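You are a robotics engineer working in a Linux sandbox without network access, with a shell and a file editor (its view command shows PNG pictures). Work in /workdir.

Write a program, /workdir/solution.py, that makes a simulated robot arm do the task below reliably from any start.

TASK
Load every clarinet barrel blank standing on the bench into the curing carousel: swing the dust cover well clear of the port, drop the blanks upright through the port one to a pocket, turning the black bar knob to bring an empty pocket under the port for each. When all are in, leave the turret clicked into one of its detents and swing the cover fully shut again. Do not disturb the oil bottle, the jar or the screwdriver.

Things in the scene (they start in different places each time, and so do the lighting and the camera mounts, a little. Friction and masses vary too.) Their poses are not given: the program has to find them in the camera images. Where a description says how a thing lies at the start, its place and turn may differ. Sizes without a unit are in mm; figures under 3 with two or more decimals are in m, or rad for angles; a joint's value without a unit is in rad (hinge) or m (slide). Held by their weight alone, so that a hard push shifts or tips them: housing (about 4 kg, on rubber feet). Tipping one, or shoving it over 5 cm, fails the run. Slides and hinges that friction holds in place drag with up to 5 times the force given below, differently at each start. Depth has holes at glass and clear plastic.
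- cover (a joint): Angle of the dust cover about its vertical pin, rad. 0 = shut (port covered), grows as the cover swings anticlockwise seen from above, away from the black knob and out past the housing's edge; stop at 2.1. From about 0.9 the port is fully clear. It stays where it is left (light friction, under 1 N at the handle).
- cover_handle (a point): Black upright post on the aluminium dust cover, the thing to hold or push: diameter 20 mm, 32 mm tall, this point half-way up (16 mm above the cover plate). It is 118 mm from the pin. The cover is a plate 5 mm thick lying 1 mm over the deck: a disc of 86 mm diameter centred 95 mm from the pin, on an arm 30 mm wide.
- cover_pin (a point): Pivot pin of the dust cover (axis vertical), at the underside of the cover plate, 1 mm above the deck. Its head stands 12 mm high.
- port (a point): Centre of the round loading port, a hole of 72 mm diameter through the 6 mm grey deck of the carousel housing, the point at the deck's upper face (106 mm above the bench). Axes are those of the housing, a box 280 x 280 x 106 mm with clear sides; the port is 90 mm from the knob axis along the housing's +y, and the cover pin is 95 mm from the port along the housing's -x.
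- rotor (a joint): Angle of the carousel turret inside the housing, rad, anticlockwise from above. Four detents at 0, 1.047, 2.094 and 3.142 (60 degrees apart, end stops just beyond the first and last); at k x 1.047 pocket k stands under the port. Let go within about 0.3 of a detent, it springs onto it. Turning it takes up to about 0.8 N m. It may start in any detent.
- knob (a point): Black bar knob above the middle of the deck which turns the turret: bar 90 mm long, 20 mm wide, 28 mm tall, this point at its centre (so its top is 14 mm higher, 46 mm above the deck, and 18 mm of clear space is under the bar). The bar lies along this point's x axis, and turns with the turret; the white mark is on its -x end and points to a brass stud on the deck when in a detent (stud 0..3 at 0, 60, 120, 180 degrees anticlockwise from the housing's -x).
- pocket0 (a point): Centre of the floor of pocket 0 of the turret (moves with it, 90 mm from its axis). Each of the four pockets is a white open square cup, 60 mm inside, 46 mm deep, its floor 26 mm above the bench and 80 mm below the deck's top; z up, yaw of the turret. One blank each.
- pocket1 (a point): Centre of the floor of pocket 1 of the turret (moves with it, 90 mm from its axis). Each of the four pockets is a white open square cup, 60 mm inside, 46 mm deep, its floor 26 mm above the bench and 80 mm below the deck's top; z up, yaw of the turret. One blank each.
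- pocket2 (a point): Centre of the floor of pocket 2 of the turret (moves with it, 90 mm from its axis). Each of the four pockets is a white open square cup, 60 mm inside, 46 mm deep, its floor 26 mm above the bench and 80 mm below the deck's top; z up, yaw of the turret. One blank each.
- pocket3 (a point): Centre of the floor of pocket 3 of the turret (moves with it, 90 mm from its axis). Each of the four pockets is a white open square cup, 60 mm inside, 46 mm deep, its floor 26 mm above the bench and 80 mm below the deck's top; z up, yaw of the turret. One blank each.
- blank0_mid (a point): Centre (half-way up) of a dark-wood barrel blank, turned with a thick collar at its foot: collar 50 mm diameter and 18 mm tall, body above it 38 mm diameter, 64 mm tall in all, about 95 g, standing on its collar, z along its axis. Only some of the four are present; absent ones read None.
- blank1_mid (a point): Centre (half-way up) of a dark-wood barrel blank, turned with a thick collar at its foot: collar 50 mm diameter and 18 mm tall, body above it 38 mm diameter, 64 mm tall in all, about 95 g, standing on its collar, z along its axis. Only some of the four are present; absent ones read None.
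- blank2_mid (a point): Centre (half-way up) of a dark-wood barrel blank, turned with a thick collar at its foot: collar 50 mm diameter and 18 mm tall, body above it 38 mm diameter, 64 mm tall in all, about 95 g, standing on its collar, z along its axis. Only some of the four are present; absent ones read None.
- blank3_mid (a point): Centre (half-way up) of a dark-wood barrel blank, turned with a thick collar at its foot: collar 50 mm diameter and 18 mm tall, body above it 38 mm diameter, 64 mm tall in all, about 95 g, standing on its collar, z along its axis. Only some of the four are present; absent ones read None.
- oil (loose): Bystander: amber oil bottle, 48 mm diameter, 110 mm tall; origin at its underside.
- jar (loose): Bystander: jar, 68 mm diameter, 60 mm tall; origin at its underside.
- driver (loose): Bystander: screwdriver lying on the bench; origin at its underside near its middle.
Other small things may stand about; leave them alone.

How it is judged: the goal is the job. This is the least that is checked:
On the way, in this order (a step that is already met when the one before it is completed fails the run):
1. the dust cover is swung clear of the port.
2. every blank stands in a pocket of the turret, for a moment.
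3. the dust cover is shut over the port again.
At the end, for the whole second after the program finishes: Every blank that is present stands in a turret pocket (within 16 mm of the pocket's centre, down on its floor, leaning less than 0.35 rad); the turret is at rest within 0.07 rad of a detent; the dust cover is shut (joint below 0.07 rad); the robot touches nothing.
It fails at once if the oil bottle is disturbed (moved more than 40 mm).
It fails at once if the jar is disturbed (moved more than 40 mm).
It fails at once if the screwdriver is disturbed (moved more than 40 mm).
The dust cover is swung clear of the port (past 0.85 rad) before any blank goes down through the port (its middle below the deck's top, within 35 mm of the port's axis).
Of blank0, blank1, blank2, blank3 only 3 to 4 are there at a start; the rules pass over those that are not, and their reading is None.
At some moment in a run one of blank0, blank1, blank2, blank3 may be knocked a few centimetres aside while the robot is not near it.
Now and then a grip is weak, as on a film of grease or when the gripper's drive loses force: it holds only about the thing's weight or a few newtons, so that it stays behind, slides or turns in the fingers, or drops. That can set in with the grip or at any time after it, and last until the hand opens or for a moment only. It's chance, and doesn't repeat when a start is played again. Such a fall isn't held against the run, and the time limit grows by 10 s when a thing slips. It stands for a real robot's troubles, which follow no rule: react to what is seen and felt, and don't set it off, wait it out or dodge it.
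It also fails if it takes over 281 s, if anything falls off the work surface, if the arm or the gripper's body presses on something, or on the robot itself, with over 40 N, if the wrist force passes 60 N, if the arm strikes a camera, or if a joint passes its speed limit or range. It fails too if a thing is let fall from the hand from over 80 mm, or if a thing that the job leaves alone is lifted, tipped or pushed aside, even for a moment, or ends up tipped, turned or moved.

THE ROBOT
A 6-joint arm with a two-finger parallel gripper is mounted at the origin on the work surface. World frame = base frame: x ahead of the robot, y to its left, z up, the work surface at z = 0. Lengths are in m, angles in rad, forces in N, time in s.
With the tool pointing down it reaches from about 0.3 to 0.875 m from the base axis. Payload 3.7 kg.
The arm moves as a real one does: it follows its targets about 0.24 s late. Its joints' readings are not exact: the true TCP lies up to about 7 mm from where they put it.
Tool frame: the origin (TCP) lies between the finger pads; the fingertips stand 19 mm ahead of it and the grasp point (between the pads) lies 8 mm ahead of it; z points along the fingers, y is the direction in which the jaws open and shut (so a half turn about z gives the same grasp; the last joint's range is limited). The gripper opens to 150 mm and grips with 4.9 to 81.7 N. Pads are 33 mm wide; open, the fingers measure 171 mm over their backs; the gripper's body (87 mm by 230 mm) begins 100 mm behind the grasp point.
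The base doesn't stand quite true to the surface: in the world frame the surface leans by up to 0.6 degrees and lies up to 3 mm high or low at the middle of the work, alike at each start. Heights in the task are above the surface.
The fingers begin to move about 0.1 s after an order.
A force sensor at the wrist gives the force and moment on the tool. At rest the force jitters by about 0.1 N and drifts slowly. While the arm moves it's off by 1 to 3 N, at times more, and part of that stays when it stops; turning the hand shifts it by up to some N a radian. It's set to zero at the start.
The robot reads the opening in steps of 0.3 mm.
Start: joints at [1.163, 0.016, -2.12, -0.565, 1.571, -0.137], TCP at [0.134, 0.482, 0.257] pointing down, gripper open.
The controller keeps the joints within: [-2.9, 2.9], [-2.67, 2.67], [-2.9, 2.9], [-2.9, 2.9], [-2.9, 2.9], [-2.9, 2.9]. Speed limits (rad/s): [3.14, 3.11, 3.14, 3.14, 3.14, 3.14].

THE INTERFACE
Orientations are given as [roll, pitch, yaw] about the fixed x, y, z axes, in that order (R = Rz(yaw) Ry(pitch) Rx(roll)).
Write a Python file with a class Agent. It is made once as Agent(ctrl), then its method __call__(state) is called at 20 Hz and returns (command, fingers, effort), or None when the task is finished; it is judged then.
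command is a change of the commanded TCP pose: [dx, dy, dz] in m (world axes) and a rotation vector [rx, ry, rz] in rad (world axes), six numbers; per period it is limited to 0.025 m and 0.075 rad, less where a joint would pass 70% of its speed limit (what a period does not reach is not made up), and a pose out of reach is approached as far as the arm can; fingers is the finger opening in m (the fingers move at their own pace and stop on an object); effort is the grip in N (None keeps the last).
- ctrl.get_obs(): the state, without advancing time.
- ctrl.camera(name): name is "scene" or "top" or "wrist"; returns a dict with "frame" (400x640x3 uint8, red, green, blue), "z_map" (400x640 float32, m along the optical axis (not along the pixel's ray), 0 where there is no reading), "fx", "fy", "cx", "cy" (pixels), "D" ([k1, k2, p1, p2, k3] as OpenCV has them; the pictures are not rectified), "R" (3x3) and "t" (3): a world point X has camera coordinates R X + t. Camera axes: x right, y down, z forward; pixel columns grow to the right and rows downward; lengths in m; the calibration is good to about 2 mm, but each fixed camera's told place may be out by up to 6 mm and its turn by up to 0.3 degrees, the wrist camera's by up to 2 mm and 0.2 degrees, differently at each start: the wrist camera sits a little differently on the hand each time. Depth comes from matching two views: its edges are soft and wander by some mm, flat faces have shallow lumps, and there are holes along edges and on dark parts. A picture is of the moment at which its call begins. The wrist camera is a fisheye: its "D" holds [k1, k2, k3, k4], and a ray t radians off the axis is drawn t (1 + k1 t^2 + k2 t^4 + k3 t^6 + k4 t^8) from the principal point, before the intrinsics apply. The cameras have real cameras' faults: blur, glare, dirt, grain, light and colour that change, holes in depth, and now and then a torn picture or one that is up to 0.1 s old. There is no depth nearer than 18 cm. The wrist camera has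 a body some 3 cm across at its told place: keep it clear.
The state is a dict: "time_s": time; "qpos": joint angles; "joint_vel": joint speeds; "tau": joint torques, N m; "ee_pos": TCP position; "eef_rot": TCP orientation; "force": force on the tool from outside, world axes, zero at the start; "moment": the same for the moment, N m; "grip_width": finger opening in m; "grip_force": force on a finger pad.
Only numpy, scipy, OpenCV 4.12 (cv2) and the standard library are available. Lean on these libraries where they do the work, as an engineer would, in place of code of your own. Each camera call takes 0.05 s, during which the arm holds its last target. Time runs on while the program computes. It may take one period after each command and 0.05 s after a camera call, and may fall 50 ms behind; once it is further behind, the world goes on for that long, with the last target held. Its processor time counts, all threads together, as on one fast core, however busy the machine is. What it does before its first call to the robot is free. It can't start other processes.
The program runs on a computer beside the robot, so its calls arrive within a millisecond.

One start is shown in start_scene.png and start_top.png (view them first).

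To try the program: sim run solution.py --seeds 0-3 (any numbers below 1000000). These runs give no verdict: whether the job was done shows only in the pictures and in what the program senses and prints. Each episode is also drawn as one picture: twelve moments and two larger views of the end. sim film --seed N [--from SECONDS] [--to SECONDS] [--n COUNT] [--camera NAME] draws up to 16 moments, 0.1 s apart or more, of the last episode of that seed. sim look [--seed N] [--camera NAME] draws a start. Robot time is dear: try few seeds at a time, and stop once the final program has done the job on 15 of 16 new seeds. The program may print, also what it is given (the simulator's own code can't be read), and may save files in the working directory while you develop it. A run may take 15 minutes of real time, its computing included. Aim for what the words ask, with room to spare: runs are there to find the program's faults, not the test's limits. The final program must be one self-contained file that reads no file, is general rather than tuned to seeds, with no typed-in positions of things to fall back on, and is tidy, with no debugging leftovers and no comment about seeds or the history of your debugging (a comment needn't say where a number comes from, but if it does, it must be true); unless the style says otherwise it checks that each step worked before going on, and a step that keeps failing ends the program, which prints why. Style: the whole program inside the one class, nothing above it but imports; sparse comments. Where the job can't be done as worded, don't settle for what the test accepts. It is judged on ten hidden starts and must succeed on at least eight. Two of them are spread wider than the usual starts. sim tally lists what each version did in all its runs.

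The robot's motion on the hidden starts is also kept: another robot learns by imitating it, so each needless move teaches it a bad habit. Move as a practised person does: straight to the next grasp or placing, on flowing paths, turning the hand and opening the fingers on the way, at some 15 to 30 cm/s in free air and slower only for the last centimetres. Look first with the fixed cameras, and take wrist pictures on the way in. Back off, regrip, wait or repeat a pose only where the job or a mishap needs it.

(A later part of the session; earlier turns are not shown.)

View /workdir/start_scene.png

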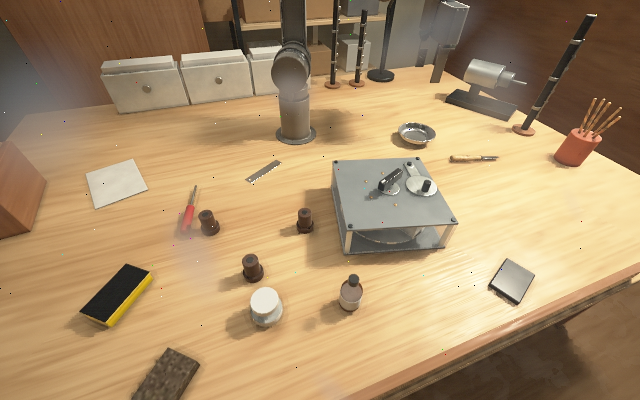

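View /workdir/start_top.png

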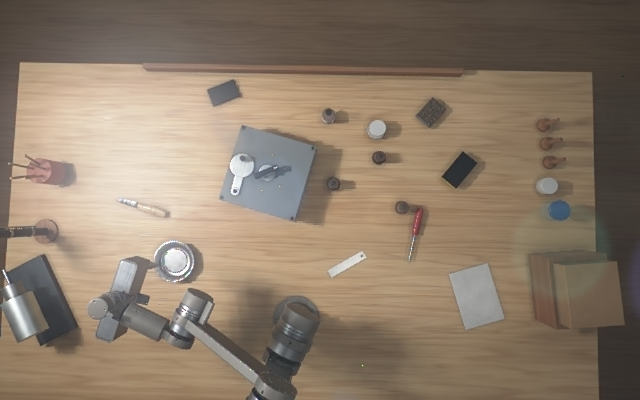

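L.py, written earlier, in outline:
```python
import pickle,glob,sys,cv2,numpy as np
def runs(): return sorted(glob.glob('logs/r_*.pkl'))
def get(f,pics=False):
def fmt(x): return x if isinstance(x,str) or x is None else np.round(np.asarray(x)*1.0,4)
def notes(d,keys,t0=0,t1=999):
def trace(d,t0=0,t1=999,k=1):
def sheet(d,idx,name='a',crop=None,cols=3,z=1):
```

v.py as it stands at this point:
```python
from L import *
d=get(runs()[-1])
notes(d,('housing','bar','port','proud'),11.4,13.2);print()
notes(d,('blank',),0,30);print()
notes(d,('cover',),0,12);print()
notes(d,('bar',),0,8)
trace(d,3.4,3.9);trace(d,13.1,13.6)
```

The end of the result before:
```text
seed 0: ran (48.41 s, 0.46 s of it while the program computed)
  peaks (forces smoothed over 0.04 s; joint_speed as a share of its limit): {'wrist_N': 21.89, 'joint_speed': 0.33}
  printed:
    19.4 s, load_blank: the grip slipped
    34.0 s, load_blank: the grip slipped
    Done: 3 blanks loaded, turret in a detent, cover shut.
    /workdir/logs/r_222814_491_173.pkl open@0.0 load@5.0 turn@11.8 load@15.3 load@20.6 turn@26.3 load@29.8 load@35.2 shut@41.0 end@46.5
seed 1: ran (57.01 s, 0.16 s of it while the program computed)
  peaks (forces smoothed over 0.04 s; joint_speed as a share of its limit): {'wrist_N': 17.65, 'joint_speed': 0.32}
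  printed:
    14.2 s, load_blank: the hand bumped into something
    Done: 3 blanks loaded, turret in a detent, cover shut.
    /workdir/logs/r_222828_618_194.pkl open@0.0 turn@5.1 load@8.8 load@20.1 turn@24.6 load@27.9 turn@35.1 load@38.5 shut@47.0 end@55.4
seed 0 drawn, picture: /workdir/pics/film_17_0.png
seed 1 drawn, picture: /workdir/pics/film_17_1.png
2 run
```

View /workdir/pics/film_17_1.png

```bash
cd /workdir; cat > v.py <<'E'
from L import *
d=get(runs()[-2],True)
trace(d,18.7,21.6);notes(d,('cover',),43,99);trace(d,44.5,47)
plot(d,'c')
d=get(runs()[-1],True)
for e in d['ev']: print(*map(fmt,e))
trace(d,13.8,14.4)
notes(d,('held','housing','bar'),11,14.3);notes(d,('bar','mark'),0,11)
T=np.array([p[1]['time_s'] for p in d['pics']]);W=[i for i,p in enumerate(d['pics']) if p[0]=='wrist']
sheet(d,[min(W,key=lambda i:abs(T[i]-t)) for t in(1.5,7,9.1,11,12,13,13.4,13.8,24.9)],crop=(100,300,200,460),z=2.4)
plot(d)
E
python3 v.py
```

View /workdir/pics/a.png

View /workdir/pics/b.png

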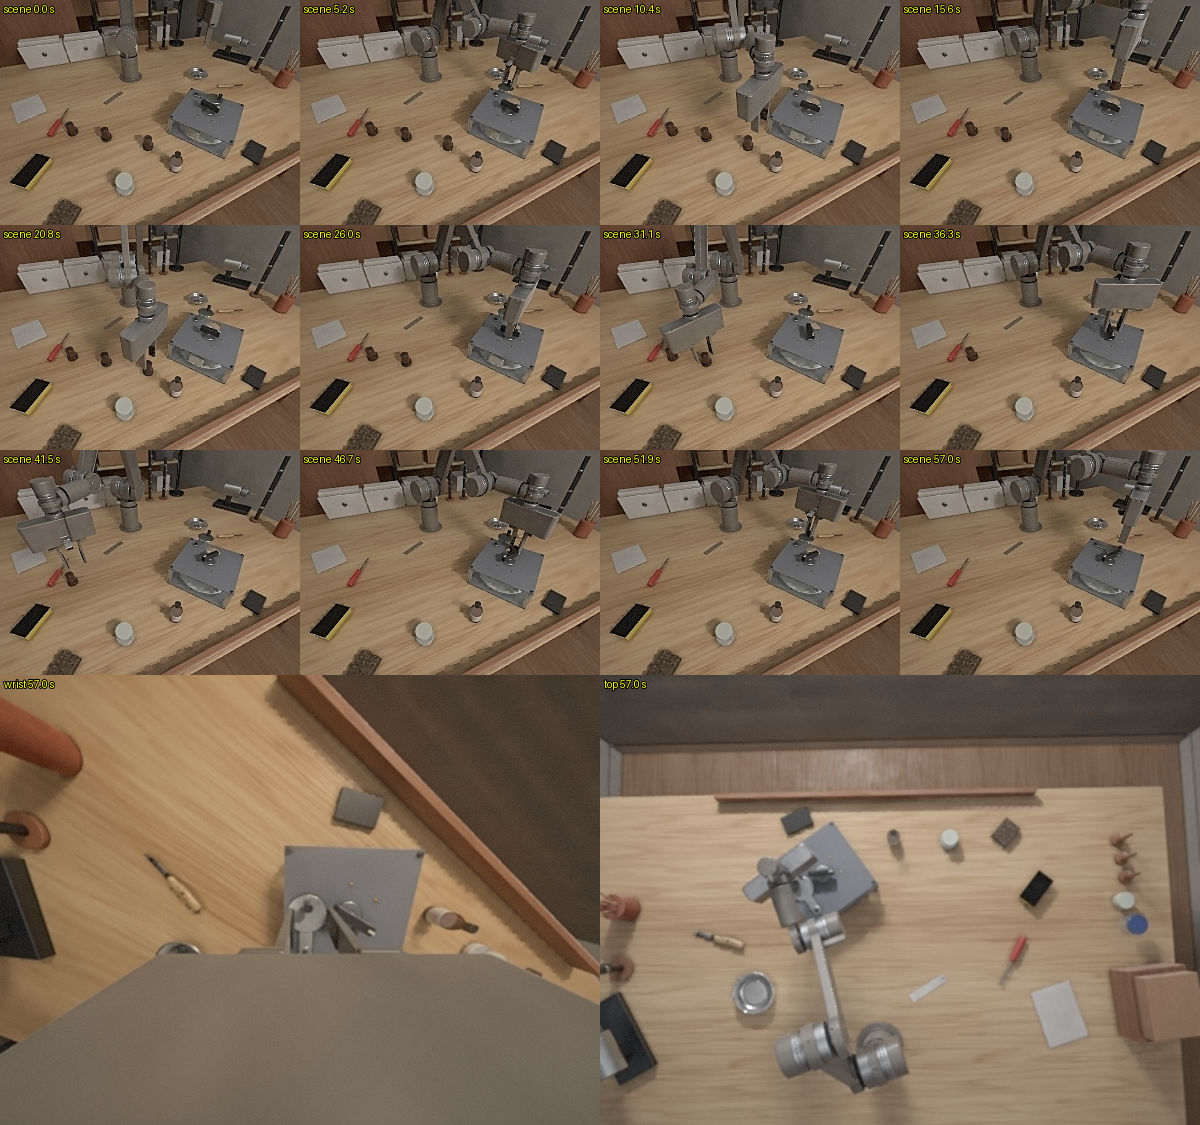

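```text
18.70 [ 0.415 -0.397  0.052  0.128  0.   ] [-0.1 -0.5  5.7] [ 2.3 -1.8 -0.5] -0.02 w 64.1/26 f 0
18.75 [ 0.415 -0.397  0.052  0.128  0.   ] [-0.1 -0.1  3.2] [ 1.8 -1.9  0.2] -0.02 w 64.1/26 f 0
18.80 [ 0.415 -0.397  0.052  0.128  0.   ] [-0.1  0.2  1.6] [ 1.8 -0.9 -0.2] -0.02 w 64.1/26 f 0
18.85 [ 0.415 -0.397  0.052  0.128  0.   ] [-0.   0.3  0.9] [ 1.6 -1.3 -0.3] -0.02 w 60.2/26 f 0
18.90 [ 0.415 -0.397  0.052  0.128  0.   ] [0.1 0.2 0.9] [ 1.8 -1.6 -0.1] -0.02 w 53.0/26 f 0
18.95 [ 0.415 -0.397  0.052  0.128  0.   ] [0.3 0.2 1. ] [ 1.9 -1.4 -0. ] -0.02 w 44.7/26 f 0
19.00 [ 0.415 -0.397  0.052  0.128  0.   ] [0.4 0.1 1.1] [ 2.1 -2.5 -0.9] -0.01 w 37.5/26 f 15
19.05 [ 0.415 -0.397  0.054  0.128  0.   ] [ 0.4  0.2 -1.2] [ 2.  -2.   0.1] -0.02 w 37.5/26 f 15
19.10 [ 0.415 -0.397  0.06   0.128  0.   ] [ 0.4  0.2 -6.8] [ 2.  -2.   0.1] -0.02 w 37.5/26 f 15
19.20 [ 0.415 -0.394  0.07   0.125  0.   ] [ -0.   -1.7 -16.3] [ 1.6 -1.9 -0.6] -0.01 w 37.5/26 f 9
19.25 [ 0.416 -0.387  0.081  0.114  0.   ] [ -1.2  -8.1 -27.1] [ 0.9 -1.8 -1.1] -0.02 w 37.8/26 f 6
19.35 [ 0.417 -0.375  0.093  0.096  0.   ] [ -3.1 -18.6 -31.9] [ 1.6 -2.4 -2.9] -0.02 w 37.5/26 f 6
19.40 [ 0.417 -0.375  0.093  0.096  0.   ] [ -2.5 -17.6 -25. ] [ 1.6 -3.3 -2.1] -0.02 w 32.8/64 f 0
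19.45 [ 0.417 -0.375  0.093  0.096  0.   ] [ -1.6 -14.7 -17.2] [ 0.4 -2.1 -0.4] -0.02 w 28.3/64 f 0
19.50 [ 0.417 -0.375  0.093  0.096  0.   ] [-0.2 -9.7 -8.6] [ 2.1 -0.7  1.1] -0.03 w 26.8/64 f 0
19.55 [ 0.417 -0.375  0.093  0.096  0.   ] [ 1.2 -5.9 -1.9] [ 2.1 -1.3  0.9] -0.02 w 30.7/64 f 0
19.60 [ 0.417 -0.375  0.093  0.096  0.   ] [ 1.6 -3.6  1.1] [ 2.5 -0.8  0.7] -0.02 w 37.8/64 f 0
19.65 [ 0.417 -0.375  0.093  0.096  0.   ] [ 1.4 -2.   1.5] [ 1.9 -0.9  0.6] -0.02 w 45.9/64 f 0
19.70 [ 0.417 -0.375  0.093  0.096  0.   ] [ 0.8 -0.9  0.8] [ 1.9 -1.8 -0.7] -0.02 w 54.5/64 f 0
19.75 [ 0.417 -0.375  0.094  0.096  0.   ] [ 0.4 -0.3 -1.1] [ 1.4 -1.8 -0.1] -0.02 w 60.8/64 f 0
19.80 [ 0.417 -0.375  0.097  0.096  0.   ] [ 0.1 -0.  -3.6] [ 1.6 -1.4  0. ] -0.02 w 62.9/64 f 0
19.85 [ 0.417 -0.375  0.101  0.096  0.   ] [-0.   0.2 -8.1] [ 1.6 -2.1 -0.4] -0.02 w 63.5/64 f 0
19.90 [ 0.417 -0.375  0.107  0.096  0.   ] [ -0.5   0.7 -14.1] [ 1.  -2.1 -0.3] -0.02 w 63.8/64 f 0
19.95 [ 0.417 -0.375  0.115  0.096  0.   ] [ -1.    1.3 -20.7] [ 1.6 -2.4 -0.6] -0.02 w 64.1/64 f 0
20.00 [ 0.417 -0.375  0.122  0.096  0.   ] [ -1.2   1.7 -24.9] [ 2.2 -1.5 -1.5] -0.02 w 64.1/64 f 0
20.05 [ 0.417 -0.375  0.127  0.096  0.   ] [ -1.1   1.6 -25. ] [ 1.4 -2.6 -2.1] -0.02 w 64.1/64 f 0
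20.10 [ 0.417 -0.375  0.131  0.096  0.   ] [ -0.8   1.3 -21.7] [ 2.6 -3.2 -1. ] -0.03 w 64.1/64 f 0
20.15 [ 0.417 -0.375  0.132  0.096  0.   ] [ -0.3   0.7 -15.4] [ 2.1 -3.1  1. ] -0.02 w 64.1/64 f 0
20.20 [ 0.417 -0.375  0.133  0.096  0.   ] [ 0.3  0.1 -9. ] [ 1.6 -2.4  1.4] -0.02 w 64.1/64 f 0
20.25 [ 0.417 -0.375  0.133  0.096  0.   ] [ 0.7 -0.3 -3.5] [ 1.5 -1.9  1. ] -0.02 w 64.1/64 f 0
20.30 [ 0.417 -0.375  0.133  0.096  0.   ] [ 0.8 -0.4 -0.3] [ 2.  -1.5  1.2] -0.03 w 64.1/64 f 0
20.35 [ 0.417 -0.375  0.133  0.096  0.   ] [ 0.6 -0.2  0.9] [ 1.7 -1.7  0.6] -0.02 w 64.1/64 f 0
20.45 [ 0.417 -0.375  0.133  0.096  0.   ] [0.1 0.5 0.6] [ 1.8 -1.6  0. ] -0.02 w 64.1/64 f 0
20.55 [ 0.417 -0.375  0.133  0.096  0.   ] [0.1 0.6 0.5] [ 1.8 -1.8 -0.1] -0.02 w 64.1/64 f 0
20.65 [ 0.417 -0.375  0.135  0.096 -0.001] [ 0.   0.4 -1.8] [ 2.  -1.7  0.1] -0.02 w 64.1/64 f 0
20.85 [ 0.417 -0.378  0.135  0.096 -0.001] [ 0.5  3.5 -1.1] [ 1.9 -1.8  0.1] -0.02 w 64.1/64 f 0
20.95 [ 0.416 -0.383  0.129  0.096 -0.001] [1.  8.6 4.4] [ 1.6 -1.8 -0.3] -0.03 w 64.1/64 f 0
21.00 [ 0.415 -0.387  0.12   0.096 -0.001] [ 1.9 12.6 14.5] [ 1.4 -1.4 -0. ] -0.02 w 64.1/64 f 0
21.10 [ 0.415 -0.392  0.106  0.096 -0.   ] [ 3.1 12.5 27.8] [ 2.8 -1.4  1.2] -0.02 w 64.1/64 f 0
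21.15 [ 0.414 -0.394  0.092  0.096 -0.   ] [ 3.4 11.7 38.9] [ 2.5 -1.1  1.5] -0.02 w 64.1/64 f 0
21.25 [ 0.414 -0.395  0.081  0.096  0.   ] [ 3.2  4.5 36.8] [ 3.9 -2.2  1.5] -0.02 w 64.1/64 f 0
21.30 [ 0.414 -0.395  0.074  0.096  0.   ] [ 2.5  1.7 35. ] [ 1.5 -0.5 -0.3] -0.02 w 64.1/64 f 0
21.40 [ 0.414 -0.394  0.067  0.096  0.   ] [ 1.3 -1.  22.4] [ 1.8 -0.7 -1. ] -0.02 w 64.1/64 f 0
21.45 [ 0.414 -0.394  0.063  0.096  0.   ] [ 0.7 -0.9 18.1] [ 1.5 -2.4 -0.6] -0.02 w 64.1/64 f 0
21.50 [ 0.414 -0.394  0.06   0.096  0.   ] [ 0.4 -0.7 15.2] [ 1.6 -1.6 -1.2] -0.02 w 64.1/64 f 0
21.55 [ 0.414 -0.394  0.057  0.096  0.   ] [ 0.3 -0.7 13.3] [ 0.4 -0.8  0.1] -0.02 w 64.1/64 f 0
21.60 [ 0.414 -0.394  0.055  0.096  0.   ] [ 0.3 -0.7 11.3] [ 2.1 -1.1 -0.1] -0.02 w 64.1/64 f 0
191 46.2 cover 0.004 0.9444 -0.0038 0.1191 14.0
192 46.3 cover 0.0 0.9444 -0.0037 0.1191 14.0
193 46.4 cover 0.008 1.0 -0.0029 0.1191 14.0
44.50 [0.503 0.268 0.124 0.16  0.   ] [0.2 4.  0.2] [-2.5 -0.1  8.5] -0.03 w 19.7/8 f 8
44.55 [0.503 0.268 0.124 0.16  0.   ] [0.5 2.4 0.2] [-2.2 -0.6  7.6] -0.02 w 19.7/8 f 8
44.60 [0.503 0.268 0.124 0.16  0.   ] [0.6 1.3 0.2] [-1.3 -0.6  7.5] -0.02 w 19.7/8 f 8
44.65 [0.503 0.268 0.124 0.16  0.   ] [0.6 1.3 0.2] [-1.2 -0.7  6.9] -0.02 w 19.7/8 f 8
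44.70 [0.503 0.267 0.124 0.16  0.   ] [0.6 1.7 0.2] [-1.4  0.1  6.6] -0.01 w 19.7/8 f 8
44.75 [0.503 0.267 0.124 0.16  0.   ] [0.5 2.1 0.2] [-1.6  0.3  6.7] -0.0 w 19.7/8 f 8
44.80 [0.503 0.266 0.124 0.16  0.   ] [0.5 2.5 0.2] [-1.3  0.4  6.6] -0.02 w 19.7/8 f 8
44.85 [0.504 0.266 0.124 0.16  0.   ] [0.5 2.6 0.2] [-1.1  1.1  6.5] -0.05 w 19.7/8 f 8
44.90 [0.504 0.265 0.124 0.16  0.   ] [0.5 2.7 0.2] [-0.6  1.2  6.5] -0.09 w 19.7/8 f 8
44.95 [0.504 0.265 0.124 0.16  0.   ] [0.5 2.8 0.2] [0.1 1.4 5.3] -0.12 w 19.7/8 f 8
45.00 [0.504 0.264 0.124 0.16  0.   ] [0.5 2.8 0.2] [0.7 1.5 5.2] -0.13 w 19.7/8 f 8
45.05 [0.504 0.264 0.124 0.16  0.   ] [0.5 2.9 0.2] [0.8 1.2 5.2] -0.14 w 19.7/8 f 8
45.10 [0.504 0.263 0.124 0.16  0.   ] [0.5 2.8 0.2] [1.5 1.7 4.5] -0.15 w 19.7/8 f 8
45.15 [0.504 0.263 0.124 0.16  0.   ] [0.6 2.8 0.3] [2.7 1.9 3.5] -0.17 w 19.7/8 f 8
45.20 [0.504 0.262 0.124 0.16  0.   ] [0.6 2.7 0.3] [4.9 2.2 2.5] -0.19 w 19.7/8 f 8
45.25 [0.504 0.262 0.124 0.16  0.   ] [0.5 2.9 0.4] [ 7.1  7.2 -0.7] -0.16 w 19.7/8 f 8
45.30 [ 0.505  0.265  0.124  0.16  -0.001] [-0.  -0.1 -0. ] [ 7.9  9.2 -2.3] -0.15 w 19.7/50 f 8
45.35 [ 0.505  0.265  0.124  0.16  -0.001] [-0.  -0.1  0. ] [ 8.8 10.8 -2.9] -0.14 w 19.7/50 f 8
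45.40 [ 0.505  0.265  0.124  0.16  -0.001] [-0.  -0.1  0. ] [ 8.9 11.2 -3.3] -0.14 w 19.7/50 f 8
45.45 [ 0.505  0.265  0.124  0.16  -0.001] [ 0.2 -1.4 -0.2] [ 1.3 -2.4 -0.6] -0.02 w 23.5/50 f 0
45.50 [ 0.505  0.265  0.126  0.16  -0.001] [ 0.  -2.1 -2.2] [ 1.4 -1.9 -0.2] -0.02 w 30.7/50 f 0
45.55 [ 0.505  0.265  0.128  0.16  -0.001] [-0.1 -2.1 -4.1] [ 1.5 -1.7 -0. ] -0.01 w 39.0/50 f 0
45.60 [ 0.505  0.265  0.132  0.16  -0.001] [-0.3 -2.1 -8.7] [ 1.9 -1.5 -0.3] -0.01 w 45.9/50 f 0
45.65 [ 0.505  0.265  0.139  0.16  -0.001] [ -0.8  -2.2 -14.6] [ 1.6 -1.3 -1. ] -0.01 w 48.6/50 f 0
45.70 [ 0.505  0.265  0.146  0.16  -0.001] [ -1.   -2.  -21.1] [ 1.2 -1.5 -0.4] -0.02 w 49.5/50 f 0
45.75 [ 0.505  0.265  0.156  0.16  -0.001] [ -1.2  -1.7 -27.6] [ 1.3 -0.7 -1.2] -0.02 w 49.8/50 f 0
45.80 [ 0.505  0.265  0.166  0.16  -0.001] [ -1.   -1.4 -32. ] [ 2.1 -2.   0.4] -0.02 w 50.1/50 f 0
45.85 [ 0.505  0.265  0.173  0.16  -0.001] [ -0.8  -1.2 -32.9] [ 2.8 -2.5 -1.1] -0.01 w 50.1/50 f 0
45.90 [ 0.505  0.265  0.179  0.16  -0.001] [ -0.5  -0.9 -30.4] [ 1.8 -3.4 -1. ] -0.01 w 50.1/50 f 0
45.95 [ 0.505  0.265  0.184  0.16  -0.001] [  0.1  -0.7 -25.1] [ 2.  -2.5 -0.8] -0.02 w 50.1/50 f 0
46.00 [ 0.505  0.265  0.186  0.16  -0.001] [  0.8  -0.4 -17.5] [ 2.5 -2.7  0.8] -0.02 w 50.1/50 f 0
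46.05 [ 0.505  0.265  0.187  0.16  -0.001] [  1.3  -0.2 -11.2] [ 2.5 -2.9  0.2] -0.02 w 50.1/50 f 0
46.10 [ 0.505  0.265  0.187  0.16  -0.001] [ 1.6 -0.  -5.2] [ 1.1 -2.   0.6] -0.02 w 50.1/50 f 0
46.15 [ 0.505  0.265  0.187  0.16  -0.001] [ 1.5 -0.  -1.5] [ 2.  -1.2  1.2] -0.02 w 50.1/50 f 0
46.20 [ 0.505  0.265  0.187  0.16  -0.001] [ 1.  -0.1  0.1] [ 1.9 -2.   0.6] -0.02 w 50.1/50 f 0
46.30 [ 0.505  0.265  0.187  0.16  -0.001] [ 0.1 -0.3 -0.1] [ 1.8 -1.8 -0.4] -0.02 w 50.1/50 f 0
46.40 [ 0.505  0.265  0.187  0.16  -0.001] [-0.1 -0.2 -0.3] [ 1.8 -1.3  0. ] -0.01 w 50.1/50 f 0
0.0 open_cover 3.0 0.0 None [ 0.6188  0.1942  0.6023 -0.0027 -0.0045 -0.0018]
5.1 turn_turret 3.0 1.3 2.9081 [ 0.6198  0.1944  0.6172 -0.0038 -0.0124 -0.0037]
8.75 load_blank 3.0 1.3143 3.1416 [ 0.6191  0.1947  0.6142 -0.003  -0.0123 -0.0028]
20.15 load_blank 3.0 1.3061 3.1272 [ 0.6145  0.1966  0.618  -0.001  -0.0099  0.0006]
24.6 turn_turret 2.0 1.3035 3.0934 [ 0.6184  0.1961  0.6184 -0.0033 -0.0123 -0.0027]
27.95 load_blank 2.0 1.3035 2.0944 [ 0.6187  0.1948  0.6169 -0.003  -0.0124 -0.0027]
35.1 turn_turret 1.0 1.302 2.1047 [ 0.6194  0.1974  0.6211 -0.0034 -0.0112 -0.0003]
38.55 load_blank 1.0 1.302 1.0472 [ 0.6206  0.1953  0.6173 -0.0032 -0.0112 -0.0005]
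46.95 shut_cover 0.0 1.302 1.0517 [ 0.6207  0.197   0.6199 -0.0033 -0.0083  0.001 ]
55.4 None 0.0 0.0092 1.0472 [ 0.6195  0.1944  0.6173 -0.0033 -0.0124 -0.0033]
13.85 [0.571 0.273 0.134 0.614 0.   ] [-0.2  2.6 23.9] [ 0.1 -0.  -3.4] -0.0 w 37.5/26 f 15
13.90 [0.571 0.273 0.129 0.614 0.   ] [-0.5  2.5 21.4] [-0.3 -0.6 -1.4] 0.01 w 37.5/26 f 15
13.95 [0.571 0.273 0.125 0.614 0.   ] [-0.5  2.4 19.6] [-1.7  0.3 -1.6] 0.01 w 37.5/26 f 15
14.00 [0.571 0.273 0.121 0.614 0.   ] [-0.3  2.3 18.1] [-0.9 -0.8 -1.2] 0.0 w 37.5/26 f 15
14.05 [0.571 0.273 0.117 0.614 0.   ] [-0.2  2.1 16.7] [-0.8 -1.2 -0.5] 0.0 w 37.5/26 f 15
14.10 [0.571 0.273 0.114 0.614 0.   ] [-0.1  2.  15.3] [-0.9  0.1 -0.7] 0.0 w 37.5/26 f 15
14.15 [0.571 0.273 0.111 0.614 0.   ] [ 0.1  1.7 13.8] [ 0.1 -0.3 -0.7] -0.0 w 37.5/26 f 15
14.20 [0.571 0.273 0.11  0.614 0.   ] [ 0.2  1.5 11.2] [-0.4 -0.5  0.1] 0.0 w 37.5/26 f 15
14.25 [ 0.571  0.275  0.118  0.615 -0.003] [-0.  -0.  -1.2] [-5.7 -3.6 11.8] -0.01 w 37.5/26 f 15
14.30 [ 0.571  0.275  0.121  0.615 -0.003] [ 1.1 -0.  -5.3] [-3.5 -2.3 11.9] -0.03 w 37.5/26 f 15
14.35 [ 0.571  0.275  0.125  0.615 -0.003] [  1.5  -0.1 -10.8] [-3.  -2.7  9.6] -0.05 w 37.5/26 f 15
14.40 [ 0.571  0.275  0.131  0.615 -0.003] [  1.2  -0.2 -16.9] [-0.1  0.1  2. ] 0.0 w 37.5/26 f 15
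46 11.5 held [-0.0051 -0.0012]
47 11.65 held [-0.0047 -0.0008]
48 11.8 held [-0.0042  0.0001]
49 11.95 housing [ 0.6136  0.1972  0.6167 -0.001  -0.0098  0.0007] [ 1.  3. 26.  0.]
49 11.95 held [-0.0042 -0.0004]
50 12.1 housing [ 0.6133  0.1983  0.6133 -0.0011 -0.0099  0.0012] [ 3.  3. 23.  0.]
50 12.1 held [-0.0042 -0.0002]
51 12.25 housing [ 0.6143  0.1974  0.6125 -0.0013 -0.0103  0.0012] [ 2.  8. 25.  0.]
51 12.25 bar 0.1397 -0.0082 -0.2398 5.0
51 12.25 held [-0.0048 -0.0009]
52 12.4 housing [ 0.6147  0.1963  0.6165 -0.0016 -0.0106  0.001 ] [ 0. 11. 25.  0.]
52 12.4 bar 0.0027 -0.0031 0.0045 15.0
52 12.4 held None
53 12.55 housing [ 0.6176  0.1968  0.6279 -0.0018 -0.0108  0.0012] [18. 15.  3. 21.]
53 12.55 bar -0.0062 -0.0017 -0.0082 14.0
54 12.7 housing [ 0.6179  0.197   0.6273 -0.002  -0.0115  0.0011] [22. 11.  1. 20.]
54 12.7 bar 0.0214 -0.0008 -0.0498 14.0
55 12.85 housing [ 0.6179  0.1968  0.6236 -0.0023 -0.012   0.0003] [22. 11.  0. 16.]
55 12.85 bar -0.0202 -0.0004 0.0038 14.0
56 13.0 housing [ 0.618   0.1968  0.6222 -0.0026 -0.0125 -0.0005] [24.  6.  0. 15.]
56 13.0 bar -0.0039 0.0002 -0.0167 14.0
57 13.15 housing [ 0.6183  0.1965  0.6237 -0.0029 -0.0124 -0.0012] [23.  9.  4. 20.]
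57 13.15 bar 0.0016 0.0009 -0.0049 26.0
58 13.3 housing [ 0.6185  0.1963  0.6196 -0.0031 -0.0122 -0.0021] [26.  2.  0. 15.]
58 13.3 bar 0.0001 0.0015 -0.0035 13.0
59 13.45 housing [ 0.6188  0.1958  0.6187 -0.0033 -0.0118 -0.0027] [26.  1.  0. 15.]
59 13.45 bar 0.0182 0.0017 -0.0239 14.0
60 13.6 housing [ 0.6182  0.1965  0.6181 -0.0033 -0.0123 -0.0031] [26. 17.  0.  8.]
60 13.6 bar -0.0093 0.0006 0.0121 16.0
61 13.75 housing [ 0.619   0.1948  0.618  -0.0033 -0.0123 -0.0032] [25.  0.  0. 18.]
61 13.75 bar -0.0189 0.002 0.0176 17.0
12 1.65 bar -0.2924 0.0033 0.0274 10.0
13 1.8 bar -0.2194 0.0039 -0.0161 10.0
14 1.95 bar -0.256 0.0034 0.0198 14.0
14 1.95 mark 27.2529 55.1865 25.8399
15 2.1 bar -0.2258 0.0034 -0.0096 17.0
15 2.1 mark 25.7634 58.5916 25.291
16 2.25 bar -0.2067 0.0032 -0.0249 17.0
17 2.4 bar -0.1666 0.0027 -0.0639 14.0
25 6.2 bar -0.1204 0.0031 -0.1539 7.0
26 6.35 bar -0.179 0.0028 -0.058 13.0
27 6.5 bar -0.1453 0.0022 -0.0914 13.0
28 6.65 bar -0.1507 0.0026 -0.0872 11.0
29 6.8 bar -0.1554 0.0023 -0.0753 9.0
30 6.95 bar -0.1827 0.0019 -0.0489 8.0
31 7.1 bar -0.1904 0.0013 -0.0308 34.0
33 8.85 bar 0.0675 0.0013 -0.0647 26.0
34 9.0 bar 0.0271 0.001 -0.0214 24.0
35 9.15 bar -0.0084 -0.0009 0.0095 30.0
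36 9.3 bar -0.0155 -0.001 0.0165 34.0
37 9.45 bar -0.0122 0.0005 0.01 25.0
38 9.6 bar 0.0359 0.0013 -0.0701 12.0
39 9.75 bar 0.0115 0.0005 -0.0478 16.0
40 9.9 bar 0.0098 -0.0003 -0.0448 13.0
41 10.05 bar 0.0047 -0.002 -0.0193 14.0
42 10.2 bar 0.0131 -0.0031 0.0328 8.0
```

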